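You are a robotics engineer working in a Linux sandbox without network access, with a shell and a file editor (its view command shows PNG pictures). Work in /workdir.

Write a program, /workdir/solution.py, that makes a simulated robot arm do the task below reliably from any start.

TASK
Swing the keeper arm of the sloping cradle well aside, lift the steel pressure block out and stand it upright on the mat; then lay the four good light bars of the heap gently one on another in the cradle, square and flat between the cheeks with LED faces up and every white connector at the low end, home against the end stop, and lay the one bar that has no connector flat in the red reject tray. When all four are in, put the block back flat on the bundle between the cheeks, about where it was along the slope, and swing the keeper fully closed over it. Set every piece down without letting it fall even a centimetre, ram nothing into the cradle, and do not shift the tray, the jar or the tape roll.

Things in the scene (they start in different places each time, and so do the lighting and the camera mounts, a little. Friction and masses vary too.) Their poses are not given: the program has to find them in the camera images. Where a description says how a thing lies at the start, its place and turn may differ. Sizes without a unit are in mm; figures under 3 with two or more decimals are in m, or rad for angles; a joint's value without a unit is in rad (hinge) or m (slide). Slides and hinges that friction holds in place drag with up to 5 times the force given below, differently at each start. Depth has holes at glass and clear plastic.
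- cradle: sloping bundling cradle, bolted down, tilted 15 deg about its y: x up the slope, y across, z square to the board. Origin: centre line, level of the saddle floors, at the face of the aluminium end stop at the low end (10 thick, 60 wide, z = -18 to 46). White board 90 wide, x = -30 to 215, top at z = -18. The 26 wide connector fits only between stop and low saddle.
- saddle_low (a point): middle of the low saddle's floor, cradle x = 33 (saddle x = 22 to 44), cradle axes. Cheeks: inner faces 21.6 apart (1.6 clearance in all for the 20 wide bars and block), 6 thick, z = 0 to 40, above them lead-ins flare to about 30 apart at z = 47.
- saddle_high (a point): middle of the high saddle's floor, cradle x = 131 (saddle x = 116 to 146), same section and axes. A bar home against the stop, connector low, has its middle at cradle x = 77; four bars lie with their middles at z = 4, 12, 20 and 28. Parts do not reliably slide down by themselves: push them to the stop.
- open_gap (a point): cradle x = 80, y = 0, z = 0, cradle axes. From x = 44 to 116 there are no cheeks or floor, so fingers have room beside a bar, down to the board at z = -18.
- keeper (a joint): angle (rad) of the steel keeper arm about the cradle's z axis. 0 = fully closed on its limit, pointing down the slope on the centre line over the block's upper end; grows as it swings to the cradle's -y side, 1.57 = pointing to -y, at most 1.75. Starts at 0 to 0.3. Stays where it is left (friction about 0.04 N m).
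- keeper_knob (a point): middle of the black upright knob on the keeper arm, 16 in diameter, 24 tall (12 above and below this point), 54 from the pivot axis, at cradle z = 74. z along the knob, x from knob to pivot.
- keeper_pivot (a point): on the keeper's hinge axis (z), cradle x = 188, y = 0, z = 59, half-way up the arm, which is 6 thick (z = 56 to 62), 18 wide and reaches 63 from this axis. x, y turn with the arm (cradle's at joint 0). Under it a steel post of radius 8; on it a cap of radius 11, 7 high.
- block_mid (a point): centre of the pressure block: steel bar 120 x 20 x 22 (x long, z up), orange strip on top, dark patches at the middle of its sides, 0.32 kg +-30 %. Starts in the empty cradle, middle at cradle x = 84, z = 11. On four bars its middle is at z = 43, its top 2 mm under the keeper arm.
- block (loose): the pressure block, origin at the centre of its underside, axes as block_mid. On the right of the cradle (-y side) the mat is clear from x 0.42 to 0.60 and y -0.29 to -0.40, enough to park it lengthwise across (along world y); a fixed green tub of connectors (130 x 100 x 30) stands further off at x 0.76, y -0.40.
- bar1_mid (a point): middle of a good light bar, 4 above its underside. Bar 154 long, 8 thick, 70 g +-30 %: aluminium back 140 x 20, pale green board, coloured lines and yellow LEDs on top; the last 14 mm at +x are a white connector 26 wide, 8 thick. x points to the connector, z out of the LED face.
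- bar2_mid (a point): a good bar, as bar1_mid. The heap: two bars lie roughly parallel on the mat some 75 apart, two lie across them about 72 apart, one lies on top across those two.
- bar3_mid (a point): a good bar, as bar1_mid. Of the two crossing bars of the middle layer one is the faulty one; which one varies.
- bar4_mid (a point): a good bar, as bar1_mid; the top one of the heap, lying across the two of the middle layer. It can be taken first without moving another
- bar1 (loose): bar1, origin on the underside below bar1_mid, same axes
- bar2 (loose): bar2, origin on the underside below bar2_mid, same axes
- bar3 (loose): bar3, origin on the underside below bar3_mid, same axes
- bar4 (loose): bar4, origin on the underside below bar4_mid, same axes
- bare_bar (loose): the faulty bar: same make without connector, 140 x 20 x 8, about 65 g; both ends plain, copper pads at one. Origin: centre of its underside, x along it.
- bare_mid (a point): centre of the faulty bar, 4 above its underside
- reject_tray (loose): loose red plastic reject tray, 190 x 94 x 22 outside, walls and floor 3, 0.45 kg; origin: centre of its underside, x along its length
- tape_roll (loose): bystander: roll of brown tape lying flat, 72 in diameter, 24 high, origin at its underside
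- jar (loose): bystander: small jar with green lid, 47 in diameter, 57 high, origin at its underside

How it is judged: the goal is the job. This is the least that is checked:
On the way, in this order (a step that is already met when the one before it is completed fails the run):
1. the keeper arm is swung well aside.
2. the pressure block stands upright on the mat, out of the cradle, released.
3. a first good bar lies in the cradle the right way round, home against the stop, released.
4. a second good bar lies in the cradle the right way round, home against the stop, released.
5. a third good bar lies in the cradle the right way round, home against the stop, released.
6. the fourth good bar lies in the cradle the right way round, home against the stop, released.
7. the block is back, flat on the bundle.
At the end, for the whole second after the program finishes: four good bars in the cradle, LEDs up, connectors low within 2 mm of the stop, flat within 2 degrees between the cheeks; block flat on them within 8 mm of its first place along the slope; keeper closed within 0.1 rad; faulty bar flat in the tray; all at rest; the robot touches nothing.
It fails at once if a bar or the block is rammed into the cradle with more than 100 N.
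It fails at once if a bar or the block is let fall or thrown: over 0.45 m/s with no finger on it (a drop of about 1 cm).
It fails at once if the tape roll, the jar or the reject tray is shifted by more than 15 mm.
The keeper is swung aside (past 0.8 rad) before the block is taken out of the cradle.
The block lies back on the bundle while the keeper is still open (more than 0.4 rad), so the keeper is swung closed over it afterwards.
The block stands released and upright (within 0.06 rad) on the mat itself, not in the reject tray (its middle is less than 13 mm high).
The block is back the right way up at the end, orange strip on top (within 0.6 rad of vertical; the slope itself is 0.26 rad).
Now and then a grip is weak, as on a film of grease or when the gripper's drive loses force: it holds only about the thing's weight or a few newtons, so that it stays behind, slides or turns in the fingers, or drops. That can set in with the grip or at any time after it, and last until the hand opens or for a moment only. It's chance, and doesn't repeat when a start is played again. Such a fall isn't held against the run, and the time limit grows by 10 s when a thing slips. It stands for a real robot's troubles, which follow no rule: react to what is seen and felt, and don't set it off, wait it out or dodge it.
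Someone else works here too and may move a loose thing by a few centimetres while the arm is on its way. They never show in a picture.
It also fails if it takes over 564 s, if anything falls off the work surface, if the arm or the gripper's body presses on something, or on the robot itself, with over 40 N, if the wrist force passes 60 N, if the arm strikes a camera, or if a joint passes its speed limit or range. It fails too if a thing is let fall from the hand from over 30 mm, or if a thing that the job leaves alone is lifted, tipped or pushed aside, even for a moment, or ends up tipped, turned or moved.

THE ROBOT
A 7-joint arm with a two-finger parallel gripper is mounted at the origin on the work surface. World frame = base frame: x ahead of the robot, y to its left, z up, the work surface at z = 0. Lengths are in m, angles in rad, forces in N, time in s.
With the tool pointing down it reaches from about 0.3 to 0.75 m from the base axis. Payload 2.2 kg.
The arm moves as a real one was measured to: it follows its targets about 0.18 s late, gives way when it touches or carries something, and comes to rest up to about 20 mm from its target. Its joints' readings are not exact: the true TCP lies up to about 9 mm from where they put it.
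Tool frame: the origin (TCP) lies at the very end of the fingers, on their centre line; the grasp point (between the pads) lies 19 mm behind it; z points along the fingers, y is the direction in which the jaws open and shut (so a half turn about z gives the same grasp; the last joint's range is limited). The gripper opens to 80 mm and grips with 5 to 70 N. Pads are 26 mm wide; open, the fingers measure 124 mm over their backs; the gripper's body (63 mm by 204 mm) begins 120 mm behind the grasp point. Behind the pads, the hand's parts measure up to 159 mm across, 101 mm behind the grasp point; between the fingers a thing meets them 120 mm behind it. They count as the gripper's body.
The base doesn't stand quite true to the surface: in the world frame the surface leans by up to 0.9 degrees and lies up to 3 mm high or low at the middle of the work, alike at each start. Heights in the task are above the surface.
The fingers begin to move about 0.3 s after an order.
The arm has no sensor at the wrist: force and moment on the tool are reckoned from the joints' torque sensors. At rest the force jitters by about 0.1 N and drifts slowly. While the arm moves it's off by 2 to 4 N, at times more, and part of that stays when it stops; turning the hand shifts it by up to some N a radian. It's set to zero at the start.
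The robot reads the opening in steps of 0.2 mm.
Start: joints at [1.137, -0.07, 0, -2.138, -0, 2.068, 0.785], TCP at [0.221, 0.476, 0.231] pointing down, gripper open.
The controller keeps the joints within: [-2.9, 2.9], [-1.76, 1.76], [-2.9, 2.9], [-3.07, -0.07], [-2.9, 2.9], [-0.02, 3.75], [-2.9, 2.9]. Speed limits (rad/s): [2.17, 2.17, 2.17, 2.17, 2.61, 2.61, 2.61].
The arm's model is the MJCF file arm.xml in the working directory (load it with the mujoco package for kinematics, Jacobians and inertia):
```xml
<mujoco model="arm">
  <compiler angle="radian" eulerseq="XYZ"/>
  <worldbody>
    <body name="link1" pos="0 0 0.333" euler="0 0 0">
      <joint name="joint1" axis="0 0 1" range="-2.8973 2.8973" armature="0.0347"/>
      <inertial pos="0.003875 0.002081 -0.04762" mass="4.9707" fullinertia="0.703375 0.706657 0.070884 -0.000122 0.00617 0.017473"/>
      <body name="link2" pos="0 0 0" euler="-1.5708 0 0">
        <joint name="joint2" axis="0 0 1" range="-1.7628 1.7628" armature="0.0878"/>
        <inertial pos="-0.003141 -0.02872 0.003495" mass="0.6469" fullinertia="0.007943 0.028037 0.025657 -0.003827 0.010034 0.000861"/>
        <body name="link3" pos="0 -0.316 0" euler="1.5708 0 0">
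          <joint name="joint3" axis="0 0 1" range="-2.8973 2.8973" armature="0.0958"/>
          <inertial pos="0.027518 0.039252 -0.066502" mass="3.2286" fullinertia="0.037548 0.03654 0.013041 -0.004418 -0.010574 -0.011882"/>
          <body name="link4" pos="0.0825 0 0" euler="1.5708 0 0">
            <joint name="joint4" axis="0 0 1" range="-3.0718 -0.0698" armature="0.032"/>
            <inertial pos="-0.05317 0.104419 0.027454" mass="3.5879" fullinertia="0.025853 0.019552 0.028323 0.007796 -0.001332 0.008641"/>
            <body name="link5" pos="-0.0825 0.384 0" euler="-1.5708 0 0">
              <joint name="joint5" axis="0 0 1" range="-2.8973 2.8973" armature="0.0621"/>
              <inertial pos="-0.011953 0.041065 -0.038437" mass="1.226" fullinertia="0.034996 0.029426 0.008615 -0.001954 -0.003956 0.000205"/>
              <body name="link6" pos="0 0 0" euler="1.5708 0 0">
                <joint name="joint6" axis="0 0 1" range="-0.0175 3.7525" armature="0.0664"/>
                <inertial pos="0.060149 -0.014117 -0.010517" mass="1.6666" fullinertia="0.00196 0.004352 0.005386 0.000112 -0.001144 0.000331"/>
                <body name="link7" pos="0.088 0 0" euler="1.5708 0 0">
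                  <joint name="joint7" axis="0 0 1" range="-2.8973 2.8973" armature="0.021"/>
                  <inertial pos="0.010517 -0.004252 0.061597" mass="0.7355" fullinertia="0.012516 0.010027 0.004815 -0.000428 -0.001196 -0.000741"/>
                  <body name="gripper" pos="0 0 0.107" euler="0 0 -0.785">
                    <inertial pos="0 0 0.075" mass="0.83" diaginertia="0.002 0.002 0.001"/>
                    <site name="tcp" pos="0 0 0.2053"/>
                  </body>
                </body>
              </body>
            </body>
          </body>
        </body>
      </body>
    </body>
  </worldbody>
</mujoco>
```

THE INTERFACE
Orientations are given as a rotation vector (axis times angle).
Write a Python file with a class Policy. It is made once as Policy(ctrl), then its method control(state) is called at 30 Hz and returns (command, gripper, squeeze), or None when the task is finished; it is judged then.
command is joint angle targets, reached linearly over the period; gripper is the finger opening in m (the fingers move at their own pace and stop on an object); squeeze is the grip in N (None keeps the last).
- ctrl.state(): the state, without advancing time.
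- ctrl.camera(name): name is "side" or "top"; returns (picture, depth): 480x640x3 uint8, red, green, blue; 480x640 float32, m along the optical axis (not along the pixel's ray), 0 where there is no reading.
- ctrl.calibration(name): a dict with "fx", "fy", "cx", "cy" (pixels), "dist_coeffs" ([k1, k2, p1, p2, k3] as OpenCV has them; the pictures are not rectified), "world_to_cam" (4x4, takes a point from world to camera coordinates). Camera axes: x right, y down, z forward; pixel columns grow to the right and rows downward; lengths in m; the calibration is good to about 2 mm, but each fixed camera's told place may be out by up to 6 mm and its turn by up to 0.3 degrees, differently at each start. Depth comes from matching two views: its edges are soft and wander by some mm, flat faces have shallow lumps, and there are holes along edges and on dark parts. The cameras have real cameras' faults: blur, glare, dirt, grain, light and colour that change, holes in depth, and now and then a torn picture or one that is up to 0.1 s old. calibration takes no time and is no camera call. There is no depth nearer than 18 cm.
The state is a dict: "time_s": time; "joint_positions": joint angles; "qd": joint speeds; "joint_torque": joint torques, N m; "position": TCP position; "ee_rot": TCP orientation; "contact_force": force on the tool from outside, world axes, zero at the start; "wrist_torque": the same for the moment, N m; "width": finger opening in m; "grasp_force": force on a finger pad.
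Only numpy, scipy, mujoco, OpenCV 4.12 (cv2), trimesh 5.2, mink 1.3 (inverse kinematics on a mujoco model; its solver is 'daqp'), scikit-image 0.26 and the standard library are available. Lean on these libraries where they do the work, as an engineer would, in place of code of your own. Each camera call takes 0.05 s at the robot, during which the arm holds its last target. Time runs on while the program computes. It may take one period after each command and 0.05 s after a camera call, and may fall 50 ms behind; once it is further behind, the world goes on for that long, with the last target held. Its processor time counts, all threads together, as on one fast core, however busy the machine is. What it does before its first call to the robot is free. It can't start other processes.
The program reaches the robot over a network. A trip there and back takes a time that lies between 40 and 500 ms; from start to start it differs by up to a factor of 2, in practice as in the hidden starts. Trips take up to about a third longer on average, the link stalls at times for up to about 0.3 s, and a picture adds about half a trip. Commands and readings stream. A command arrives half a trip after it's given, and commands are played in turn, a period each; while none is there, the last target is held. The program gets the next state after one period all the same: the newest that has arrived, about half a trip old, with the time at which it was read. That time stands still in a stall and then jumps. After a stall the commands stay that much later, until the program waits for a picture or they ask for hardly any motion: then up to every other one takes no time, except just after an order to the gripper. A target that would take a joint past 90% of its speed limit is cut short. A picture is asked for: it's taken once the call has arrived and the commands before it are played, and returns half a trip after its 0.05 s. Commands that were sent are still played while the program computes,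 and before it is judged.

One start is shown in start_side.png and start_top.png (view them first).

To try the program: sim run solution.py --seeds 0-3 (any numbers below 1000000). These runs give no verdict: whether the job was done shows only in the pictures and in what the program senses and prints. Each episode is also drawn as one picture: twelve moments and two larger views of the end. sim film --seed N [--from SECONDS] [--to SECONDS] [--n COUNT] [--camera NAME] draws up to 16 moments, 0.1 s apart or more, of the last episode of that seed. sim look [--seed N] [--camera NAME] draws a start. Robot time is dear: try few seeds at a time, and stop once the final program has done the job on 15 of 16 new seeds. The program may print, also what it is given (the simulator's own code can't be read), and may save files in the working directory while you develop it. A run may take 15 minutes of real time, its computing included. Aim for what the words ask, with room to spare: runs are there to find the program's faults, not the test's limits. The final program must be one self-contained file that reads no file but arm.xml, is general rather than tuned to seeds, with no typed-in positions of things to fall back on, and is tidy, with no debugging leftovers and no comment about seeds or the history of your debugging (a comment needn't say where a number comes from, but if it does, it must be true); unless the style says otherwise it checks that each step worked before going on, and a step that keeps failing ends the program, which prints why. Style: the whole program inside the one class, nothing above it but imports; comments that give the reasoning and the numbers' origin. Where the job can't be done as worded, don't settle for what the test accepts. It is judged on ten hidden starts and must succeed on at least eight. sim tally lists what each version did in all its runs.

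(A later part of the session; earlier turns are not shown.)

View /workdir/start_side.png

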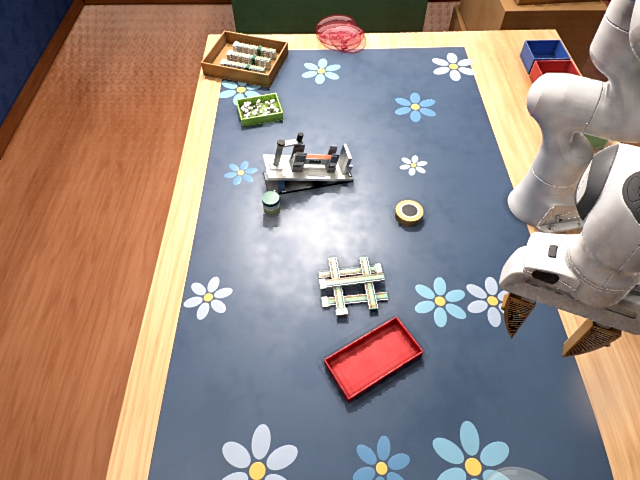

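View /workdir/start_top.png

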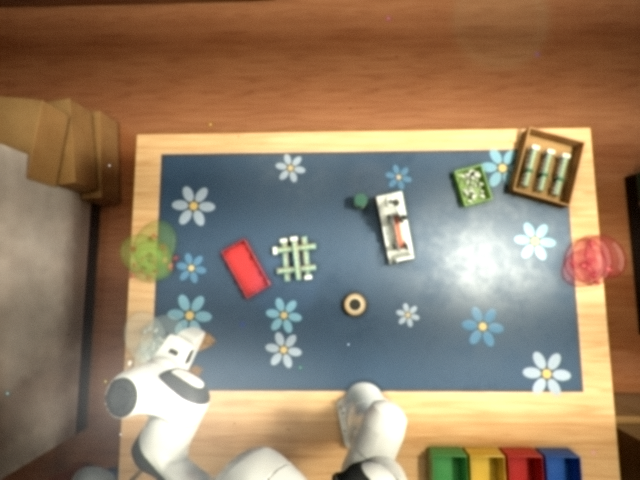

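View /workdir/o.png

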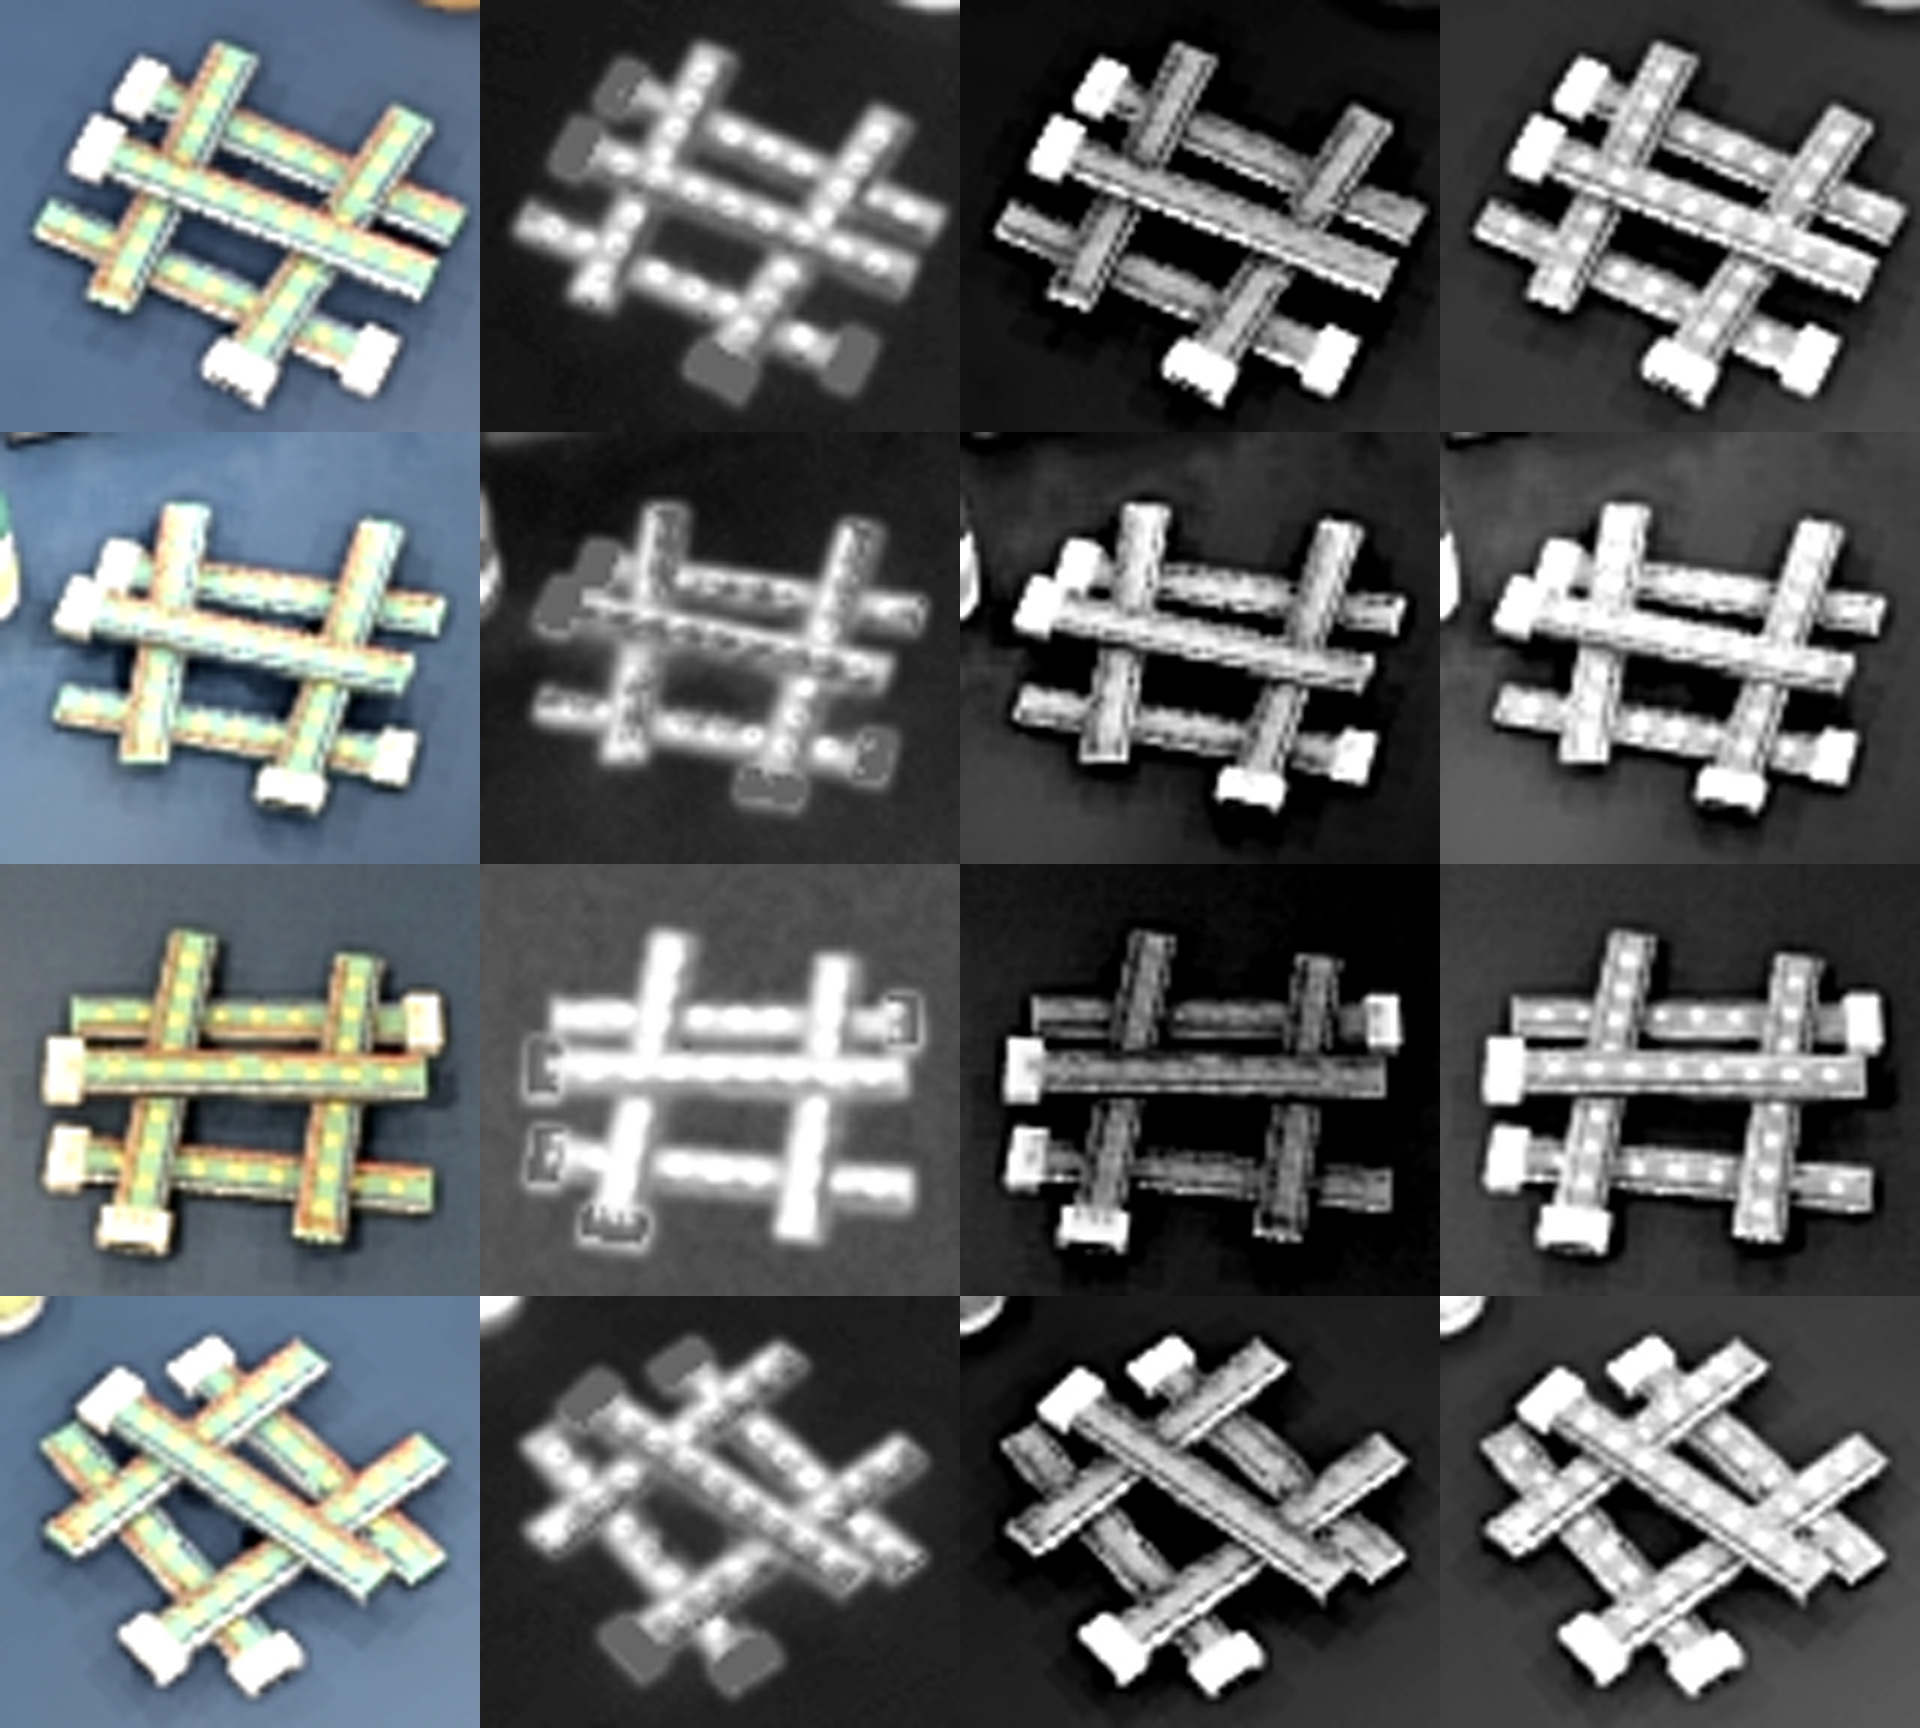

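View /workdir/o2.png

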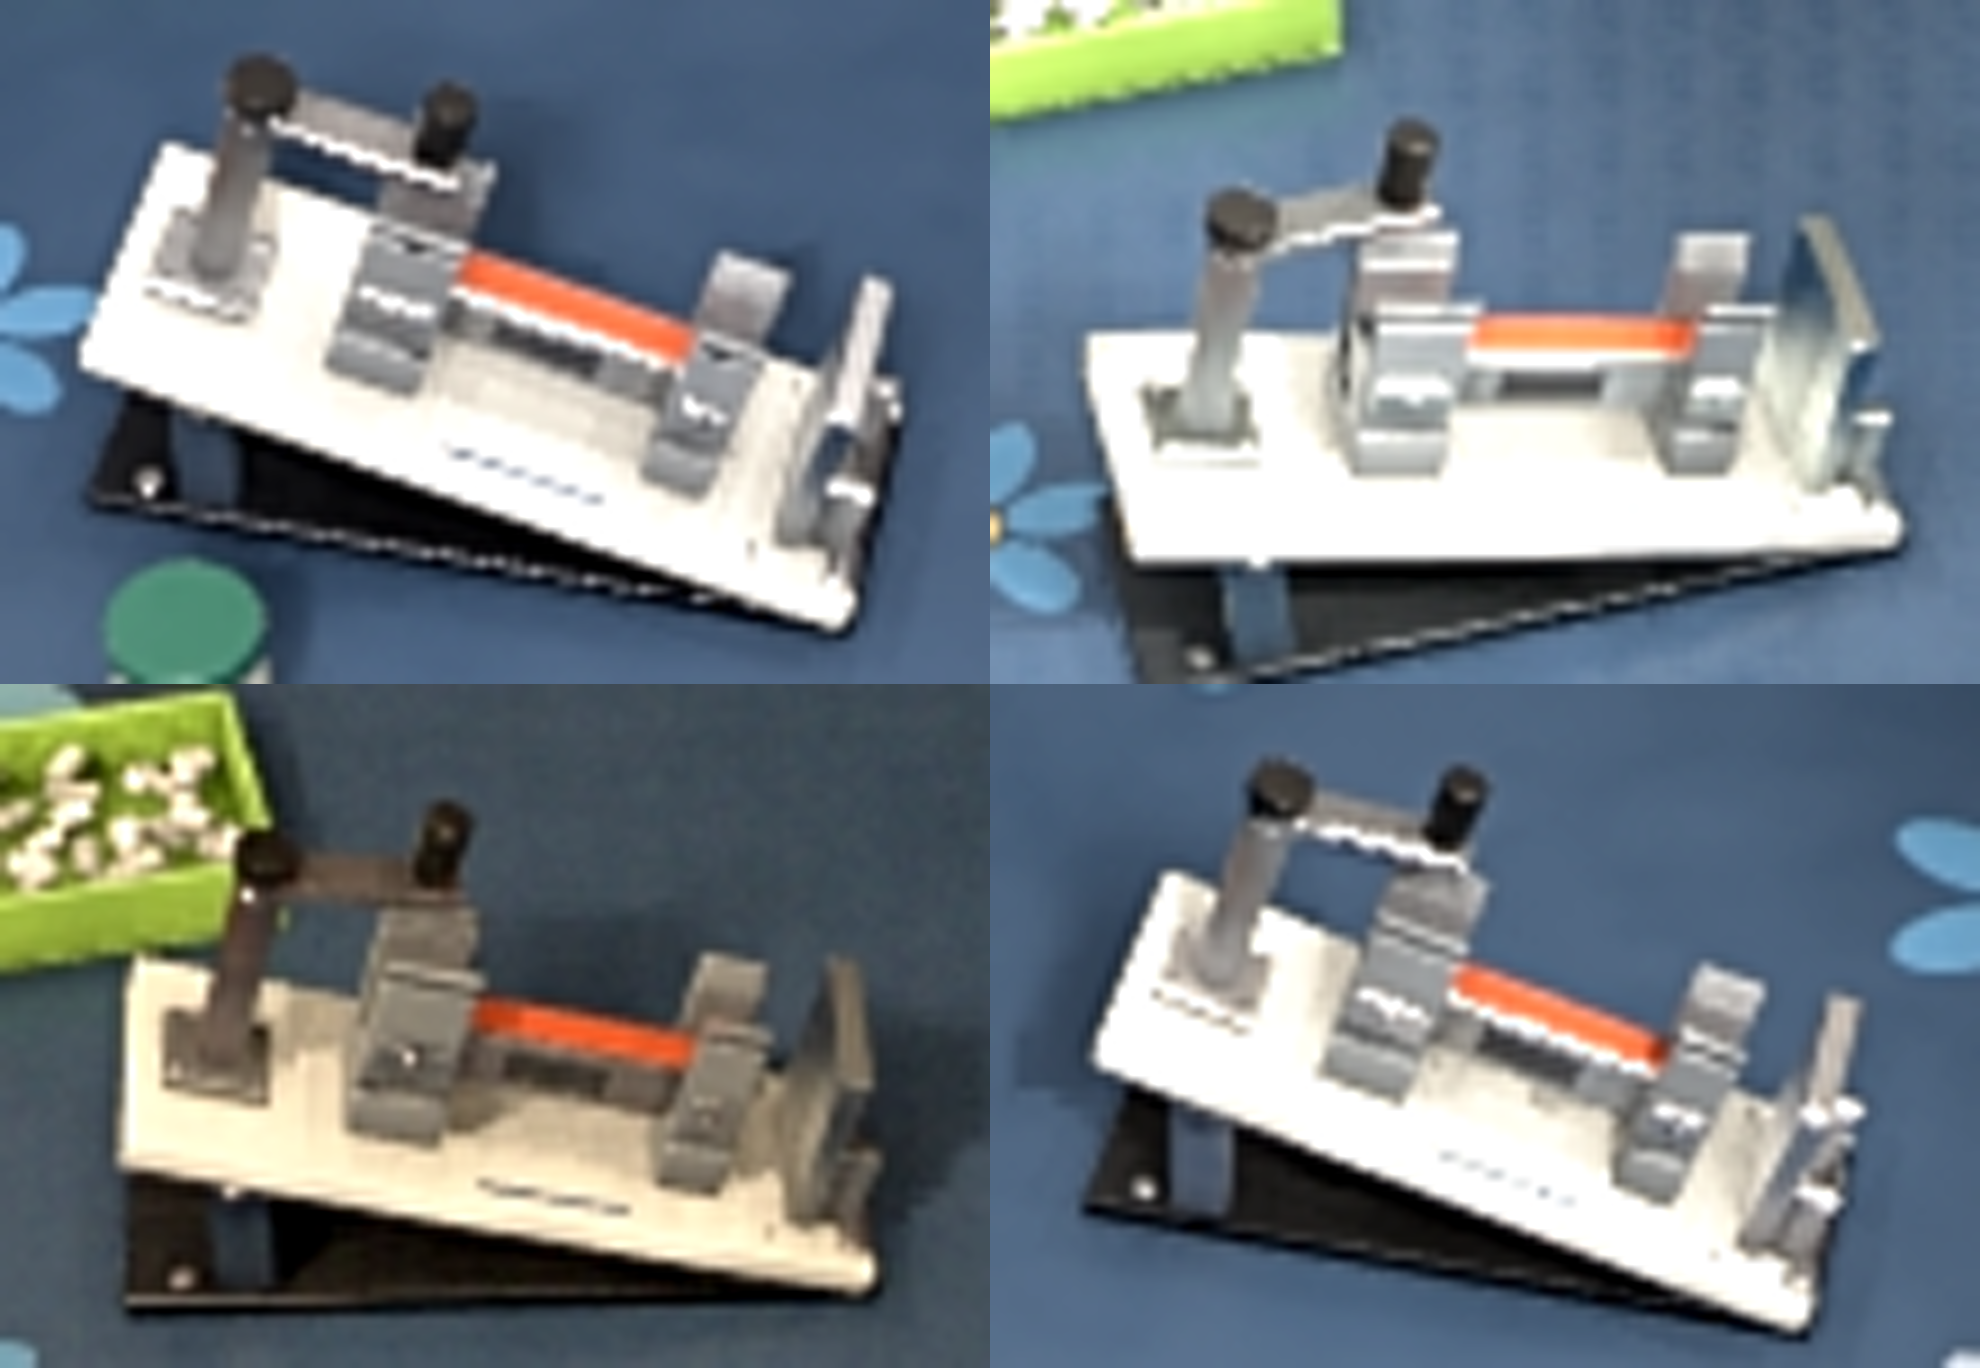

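```bash
mkdir -p /workdir/dev; cd /workdir; cat > dev/p_head.py <<'E'
import itertools
from types import SimpleNamespace

import cv2
import mink
import mujoco
import numpy as np
from scipy import ndimage
from scipy.optimize import least_squares
from scipy.spatial.transform import Rotation


class Policy:
    SLOPE = np.radians(15)
    GRID = (0.26, -0.52, 0.002, 290, 540)  # height map: first x, first y, cell, rows, columns

E
cat > dev/p_see.py <<'E'
    # ------------------------------------------------------------------ geometry

    @staticmethod
    def frame(xyz, yaw=0.0, rise=0.0):
        """4x4 pose whose x axis heads along `yaw` and climbs by the angle `rise`."""
        T = np.eye(4)
        T[:3, :3] = Rotation.from_euler("ZY", [yaw, -rise]).as_matrix()
        T[:3, 3] = xyz
        return T

    @staticmethod
    def apply(T, points):
        return np.asarray(points, float) @ T[:3, :3].T + T[:3, 3]

    @staticmethod
    def heading(T):
        return np.arctan2(T[1, 0], T[0, 0])

    @staticmethod
    def lattice(xs, ys, zs):
        """All combinations of the coordinates, given in mm; two of each are a box's corners."""
        return np.array(list(itertools.product(xs, ys, zs)), float) / 1000

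    def bar_shape(self, good):
        """Convex parts of a bar; origin in the middle of its underside, connector at +x."""
        if not good:
            return [self.lattice((-70, 70), (-10, 10), (0, 8))]
        return [self.lattice((-77, 63), (-10, 10), (0, 8)), self.lattice((63, 77), (-13, 13), (0, 8))]

    # ------------------------------------------------------------------ pictures

    def camera_model(self, name):
        cal = self.ctrl.calibration(name)
        K = np.array([[cal["fx"], 0, cal["cx"]], [0, cal["fy"], cal["cy"]], [0, 0, 1]])
        dist = np.asarray(cal["dist_coeffs"], float)
        pixels = np.mgrid[:640, :480].T.reshape(-1, 1, 2).astype(float)
        rays = np.dstack([cv2.undistortPoints(pixels, K, dist).reshape(480, 640, 2), np.ones((480, 640))])
        return SimpleNamespace(K=K, dist=dist, rays=rays, pose=np.linalg.inv(cal["world_to_cam"]))

    def shoot(self, name, count=1):
        """Merged pictures of a still scene. Depth lumps differ from picture to picture, so they average out."""
        shots = [self.ctrl.camera(name) for _ in range(count)]
        self.state = self.ctrl.state()
        depths = np.array([depth for _, depth in shots])
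        return SimpleNamespace(cam=self.cams[name],
                               rgb=np.median([rgb for rgb, _ in shots], axis=0).astype(np.float32),
                               depth=depths.sum(0) / np.maximum((depths > 0).sum(0), 1))

    def cloud(self, view):
        seen = view.depth > 0
        return self.apply(view.cam.pose, view.cam.rays[seen] * view.depth[seen, None])

    def project(self, cam, points):
        local = self.apply(np.linalg.inv(cam.pose), points)
        return cv2.projectPoints(local.reshape(-1, 1, 3), np.zeros(3), np.zeros(3), cam.K, cam.dist)[0].reshape(-1, 2)

    @staticmethod
    def sample(image, pixels):
        return ndimage.map_coordinates(image, [pixels[..., 1], pixels[..., 0]], order=1, mode="nearest")

    def colours(self, view, points):
        pixels = self.project(view.cam, points)
        return np.stack([self.sample(view.rgb[..., c], pixels) for c in range(3)], axis=-1)

    def hidden(self, view, points):
        """Which points have something well in front of them, or right beside that in the picture."""
        if not hasattr(view, "nearest"):
            view.nearest = cv2.erode(np.where(view.depth > 0, view.depth, 9).astype(np.float32), np.ones((5, 5)))
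        distance = self.apply(np.linalg.inv(view.cam.pose), points)[:, 2]
        return self.sample(view.nearest, self.project(view.cam, points)) < distance - 0.035

    def cells(self, points):
        x0, y0, cell = self.GRID[:3]
        return (np.asarray(points)[..., :2] - (x0, y0)) / cell

    def cell_centres(self):
        x0, y0, cell, rows, columns = self.GRID
        return np.dstack([*(np.mgrid[:rows, :columns] * cell + [[[x0]], [[y0]]]), np.zeros((rows, columns))])

    def height_map(self, *views):
        """Heights over the mat, and where they are known. What is higher than the cradle is the arm."""
        points = np.vstack([self.cloud(view) for view in views])
        points = points[(points[:, 2] > -0.02) & (points[:, 2] < 0.17)]
        rows, columns = self.GRID[3:]
        count, total = (
            ndimage.gaussian_filter(np.histogram2d(*self.cells(points).T, (rows, columns),
                                                   [(-0.5, rows - 0.5), (-0.5, columns - 0.5)], weights=w)[0], 1.1)
            for w in (None, points[:, 2]))
        known = count > 0.08
        return np.where(known, total / np.maximum(count, 1e-6), 0).astype(np.float32), known

    def level_camera(self, view):
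        """Moves the camera's told pose so that the mat it sees lies at z = 0."""
        points = self.cloud(view)
        points = points[(abs(points[:, 0] - 0.55) < 0.28) & (abs(points[:, 1]) < 0.5) & (abs(points[:, 2]) < 0.03)]
        A = np.c_[points[:, :2], np.ones(len(points))]
        mat = np.ones(len(points), bool)
        for _ in range(6):
            a, b, c = plane = np.linalg.lstsq(A[mat], points[mat, 2], rcond=None)[0]
            off = points[:, 2] - A @ plane
            mat = abs(off) < 2.5 * off[mat].std()
        fix = self.frame((0, 0, -c))
        fix[:3, :3] = Rotation.from_rotvec([-b, a, 0]).as_matrix()
        view.cam.pose = fix @ view.cam.pose

    def register_top(self, side, top):
        """Slides and turns the top camera until its height map agrees with the side camera's."""
        (side_map, side_known), (top_map, top_known) = self.height_map(side), self.height_map(top)
        both = cv2.erode((side_known & top_known).astype(np.uint8), np.ones((3, 3)))
        _, warp = cv2.findTransformECC(np.clip(top_map, 0, 0.03), np.clip(side_map, 0, 0.03),
                                       np.eye(2, 3, dtype=np.float32), cv2.MOTION_EUCLIDEAN,
                                       (cv2.TERM_CRITERIA_COUNT, 30, 0), both, 7)
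        corner, cell = (*self.GRID[:2], 0), self.GRID[2]
        shift = self.frame((warp[1, 2] * cell, warp[0, 2] * cell, 0), np.arctan2(warp[0, 1], warp[0, 0]))
        top.cam.pose = self.frame(corner) @ shift @ np.linalg.inv(self.frame(corner)) @ top.cam.pose

    # ------------------------------------------------------------------ fitting shapes to outlines

    def outline(self, cam, parts, T):
        """Points on the silhouette of convex parts (in their own frame), and outward normals in the picture."""
        corners = [self.project(cam, self.apply(T, part)).astype(np.float32) for part in parts]
        hulls = [cv2.convexHull(c, returnPoints=False).ravel() for c in corners]
        points, normals = [], []
        for k, (part, pixels, hull) in enumerate(zip(parts, corners, hulls)):
            for a, b in zip(hull, np.roll(hull, -1)):
                edge = pixels[b] - pixels[a]
                length = np.linalg.norm(edge)
                normal = np.array([edge[1], -edge[0]]) / max(length, 1e-6)
                for u in (np.arange(int(length / 1.2)) + 0.5) / max(int(length / 1.2), 1):
                    outside = tuple(map(float, pixels[a] + u * edge + normal))
                    if all(cv2.pointPolygonTest(corners[j][hulls[j]], outside, False) < 0
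                           for j in range(len(parts)) if j != k):
                        points.append(part[a] + u * (part[b] - part[a]))
                        normals.append(normal)
        return np.array(points), np.array(normals)

    def fit_outline(self, view, image, parts, place, spread, keep=None, reach=3.0):
        """Fits a shape that is brighter than its surroundings in `image`.

        `place(x)` is its pose for the parameters x, which are expected to lie within about `spread` of 0.
        `keep(points)` picks the trustworthy part of the outline. Returns the pose, the parameters and the share
        of the visible outline that lies on an edge.
        """
        x = np.zeros(len(spread) + 1)  # the last one: how far glare swells the shape, in pixels
        spread = np.r_[spread, 0.3]
        points, normals = self.outline(view.cam, parts, place(x[:-1]))
        use = ~self.hidden(view, self.apply(place(x[:-1]), points))
        if keep:
            use &= keep(points)
        seen = use.mean()
        if use.sum() < 12:
            return SimpleNamespace(pose=place(x[:-1]), x=x[:-1], support=0.0, seen=0.0, end_support=0.0)
        points, normals = points[use], normals[use]

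        def pixels(x):
            return self.project(view.cam, self.apply(place(x[:-1]), points)) + x[-1] * normals

        for span in (reach, reach * 0.7, 1.5, 1.2):
            steps = np.arange(-span, span + 0.01, 0.1)
            line = pixels(x)[:, None] + steps[:, None] * normals[:, None]
            fall = self.sample(image, line - 0.8 * normals[:, None]) - self.sample(image, line + 0.8 * normals[:, None])
            best = fall.argmax(1)
            edges, strength = line[np.arange(len(best)), best], fall.max(1)
            weight = np.clip(strength / max(np.percentile(strength, 60), 25), 0, 1) * (abs(steps[best]) < span - 0.15)

            def misfit(x):
                return np.r_[weight * np.sum((pixels(x) - edges) * normals, axis=1) / 0.5, x / spread]

            x = least_squares(misfit, x, x_scale=spread, loss="soft_l1", max_nfev=8).x
        good = (weight > 0.4) & (abs(np.sum((pixels(x) - edges) * normals, axis=1)) < 0.8)
        ends = abs(points[:, 0]) > abs(np.vstack(parts)[:, 0]).max() - 1e-6
        return SimpleNamespace(pose=place(x[:-1]), x=x[:-1], support=good.mean(), seen=seen,
                               end_support=good[ends].mean() if ends.any() else 0.0,
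                               dbg=(pixels(x), good, x[-1]))

    def fit_lying(self, view, image, parts, T, reach=3.0, keep=None):
        """Fits the place and the turn of a thing whose height and tilt are known."""
        return self.fit_outline(view, image, parts,
                                lambda x: self.frame((x[0], x[1], 0)) @ self.turned(T, x[2]),
                                (0.006, 0.006, 0.08), keep, reach)

    def turned(self, T, angle):
        """T turned about the vertical through its origin."""
        out = self.frame((0, 0, 0), angle) @ T
        out[:3, 3] = T[:3, 3]
        return out

    # ------------------------------------------------------------------ finding things

    def blobs(self, mask):
        """Smallest rectangles round the patches of a mask on the grid: centre, length, width, heading."""
        labels, count = ndimage.label(mask)
        centres = self.cell_centres()[..., :2].astype(np.float32)
        for k in 1 + np.flatnonzero(np.bincount(labels.ravel())[1:] > 100):
            centre, (a, b), angle = cv2.minAreaRect(centres[labels == k] * 1000)
            yield np.array(centre) / 1000, max(a, b) / 1000, min(a, b) / 1000, np.radians(angle + 90 * (b > a))

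    def find_cradle(self, side, top):
        heights, _ = self.height_map(top)
        # The board is 245 x 90; all but its lowest end is higher than tray, tape and heap.
        found = [b for b in self.blobs(ndimage.binary_opening(heights > 0.028, iterations=7))
                 if 0.16 < b[1] < 0.28 and 0.075 < b[2] < 0.115]
        if not found:
            return None
        centre, length, _, yaw = min(found, key=lambda b: abs(b[2] - 0.09))
        rims = self.lattice(range(0, 70, 4), (-36, 36), (0,))
        yaw = max((yaw, yaw + np.pi), key=lambda a: np.median(
            self.sample(heights.T, self.cells(self.apply(self.frame((*centre, 0), a), rims)))))
        yaw = np.angle(np.exp(1j * yaw))
        high_end = self.apply(self.frame((*centre, 0), yaw), (length / 2, 0, 0))
        T = self.frame(high_end, yaw, self.SLOPE) @ self.frame((-0.215, 0, 0.018))
        clouds = self.cloud(side), self.cloud(top)
        board = [self.lattice((-30, 215), (-45, 45), (-18 - self.BOARD, -18))]
        T[2, 3] += np.median(self.sample(heights.T, self.cells(self.apply(T, rims + (0.1, 0, -0.018))))
                             - self.apply(T, rims + (0.1, 0, -0.018))[:, 2])
        for reach in (5, 3, 2):
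            # Height from the bare strips of board beside the saddles, place and turn from the board's outline.
            offs = []
            for cloud in clouds:
                p = self.apply(np.linalg.inv(T), cloud)
                bare = (abs(p[:, 0] - 0.11) < 0.09) & (abs(p[:, 1] - 0.034) < 0.005) & (abs(p[:, 2] + 0.018) < 0.012)
                offs.append(np.median(p[bare, 2]) + 0.018)
            T[2, 3] += np.mean(offs) / np.cos(self.SLOPE)
            # From the side camera the saddles and the stop cover the board's far edge below x = 150.
            fit = self.fit_lying(side, side.rgb[..., 0], board, T, reach, lambda p: (p[:, 1] > 0.02) | (p[:, 0] > 0.15))
            T = fit.pose
        self.dbg = fit, offs
        return T if fit.support > 0.6 else None
E
cat > dev/t1.py <<'E'
import sys; sys.path.insert(0,'.')
from v import *
np.set_printoptions(precision=4,suppress=True,linewidth=170)
exec(open('dev/p_head.py').read()+open('dev/p_see.py').read())
class C:
    def __init__(s,d): s.d=d; s.i={'side':0,'top':0}
    def calibration(s,n): return s.d['cal_'+n]
    def camera(s,n): s.i[n]+=1; return s.d[n][(s.i[n]-1)%len(s.d[n])]
    def state(s): return None
def mk(d):
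    P=Policy.__new__(Policy); P.ctrl=C(d); P.cams={n:P.camera_model(n) for n in('side','top')}; return P
def show(view,fits,sc=8,size=(130,100),c=None):
    px=np.vstack([f.dbg[0] for f in fits]); gd=np.concatenate([f.dbg[1] for f in fits]); c=((px.min(0)+px.max(0))/2-np.array(size)/2).astype(int)
    im=up(cv2.copyMakeBorder(view.rgb[...,::-1].astype(np.uint8),100,100,100,100,0)[c[1]+100:c[1]+100+size[1],c[0]+100:c[0]+100+size[0]],sc)
    for p,g in zip(px,gd): cv2.circle(im,tuple(((p-c+.5)*sc).astype(int).tolist()),2,(0,200,0) if g else (0,0,255),-1)
    return im
if __name__=='__main__':
  import time
  for B in (8,12):
    Policy.BOARD=B; ims=[];hs=[]
    for k in range(4):
      P=mk(load(k))
      for rep in range(2):
        P.cams={n:P.camera_model(n) for n in('side','top')}
        t0=time.time(); s,t=P.shoot('side',3),P.shoot('top',3); P.level_camera(s); P.level_camera(t); p0=t.cam.pose.copy(); P.register_top(s,t); D=t.cam.pose@np.linalg.inv(p0)
        T=P.find_cradle(s,t); f,o=P.dbg; print(k,'reg',(P.apply(D,[.55,0,0])-[.55,0,0])*1000,'%.4f'%P.heading(D),'cr',f.pose[:3,3]*1000,'%.4f'%P.heading(f.pose),'%.2f sw %.2f'%(f.support,f.dbg[2]),np.array(o)*1000,'%.2f'%(time.time()-t0))
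        ft=P.fit_lying(t,t.rgb[...,0],[P.lattice((-30,215),(-45,45),(-18-B,-18))],f.pose); print('    top fit',ft.x*1000,ft.support)
      ims.append(show(s,[f],7)); h,kn=P.height_map(s,t); hs.append(up(hm(h,-.005,.04,kn),1.7))
  cv2.imwrite('o.png',np.vstack([np.hstack(ims[:2]),np.hstack(ims[2:])])); cv2.imwrite('o2.png',np.vstack([np.hstack(hs[:2]),np.hstack(hs[2:])]))
E
python dev/t1.py
```

View /workdir/o.png

View /workdir/o2.png

```text
0 reg [ 1.7128 -1.3823  0.    ] 0.0017 cr [537.6712 -58.2893  37.5305] -0.2019 0.97 sw 0.33 [0.7382 0.7187] 2.71
    top fit [-1.7345 -3.3736 -1.814 ] 0.9558823529411765
0 reg [ 1.3157 -0.933   0.    ] 0.0011 cr [537.6821 -58.0963  37.8347] -0.2015 0.97 sw 0.32 [0.2922 1.1867] 2.08
    top fit [-2.5729 -3.0233 -1.9732] 0.9849624060150376
1 reg [ 1.7635 -9.763  -0.    ] -0.0011 cr [ 533.7353 -150.1821   36.5946] 0.2268 0.95 sw 0.30 [0.7855 1.0351] 1.56
    top fit [ 0.7651 -2.4212 -1.8624] 0.9557522123893806
1 reg [ 0.9926 -9.4759 -0.    ] -0.0018 cr [ 533.8232 -149.8806   36.6945] 0.2268 0.96 sw 0.25 [0.5249 0.5078] 1.59
    top fit [-0.2385 -2.383  -2.3359] 0.9649122807017544
2 reg [-2.1671  2.3848 -0.    ] -0.0027 cr [ 509.0956 -222.0247   37.7376] 0.0386 0.97 sw 0.19 [0.2987 0.341 ] 1.72
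    top fit [-1.7261 -2.3352 -1.6412] 0.963302752293578
2 reg [-2.0868  2.427  -0.    ] -0.0007 cr [ 509.1333 -222.568    37.2622] 0.0384 0.97 sw 0.20 [0.4842 0.5836] 1.62
    top fit [-1.0132 -1.9049  1.2501] 0.9711538461538461
3 reg [-8.1103 -4.4357  0.    ] -0.0001 cr [ 386.342  -246.6984   37.6136] -0.2425 0.99 sw 0.20 [0.9315 0.5728] 1.39
    top fit [-2.4256 -1.8448  0.6623] 1.0
3 reg [-8.1157 -4.6723 -0.    ] 0.0011 cr [ 386.3179 -246.9755   37.2935] -0.2428 0.99 sw 0.21 [0.8905 0.9398] 1.39
    top fit [-2.2128 -2.1668  1.7282] 1.0
0 reg [ 1.7128 -1.3823  0.    ] 0.0017 cr [537.903  -60.4427  37.9494] -0.2002 0.98 sw -0.02 [0.2506 0.4915] 1.38
    top fit [-1.9541 -1.3805 -3.5607] 0.9703703703703703
0 reg [ 1.3157 -0.933   0.    ] 0.0011 cr [537.9538 -60.2958  38.1761] -0.2000 0.98 sw -0.03 [-0.3411  0.6578] 1.37
    top fit [-2.7769 -1.0115 -3.3758] 0.9849624060150376
1 reg [ 1.7635 -9.763  -0.    ] -0.0011 cr [ 534.1081 -152.5754   36.6944] 0.2280 0.97 sw -0.09 [0.1217 0.7375] 1.40
    top fit [ 0.5782 -0.3861 -3.2319] 0.9508196721311475
1 reg [ 0.9926 -9.4759 -0.    ] -0.0018 cr [ 534.1652 -152.3285   36.9032] 0.2286 0.96 sw -0.13 [-0.1903  0.4365] 1.43
    top fit [-0.3034 -0.1338 -4.6624] 0.9666666666666667
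2 reg [-2.1671  2.3848 -0.    ] -0.0027 cr [ 509.4119 -224.8848   38.1139] 0.0422 0.95 sw -0.16 [-0.2587  0.2001] 1.38
    top fit [-1.7435  0.0421 -4.7098] 0.9821428571428571
2 reg [-2.0868  2.427  -0.    ] -0.0007 cr [ 509.4424 -225.6693   37.4587] 0.0422 0.95 sw -0.15 [ 0.0736 -0.0266] 1.38
    top fit [-1.1794  0.7432 -3.0964] 0.9732142857142857
3 reg [-8.1103 -4.4357  0.    ] -0.0001 cr [ 386.0024 -249.7103   37.8446] -0.2404 0.99 sw -0.10 [ 0.4067 -0.0426] 1.37
    top fit [-2.1642  0.5363 -1.1471] 1.0
3 reg [-8.1157 -4.6723 -0.    ] 0.0011 cr [ 385.9403 -250.3258   37.2912] -0.2404 0.99 sw -0.09 [ 0.0104 -0.0833] 1.37
    top fit [-1.9797  0.5086 -0.676 ] 1.0
```

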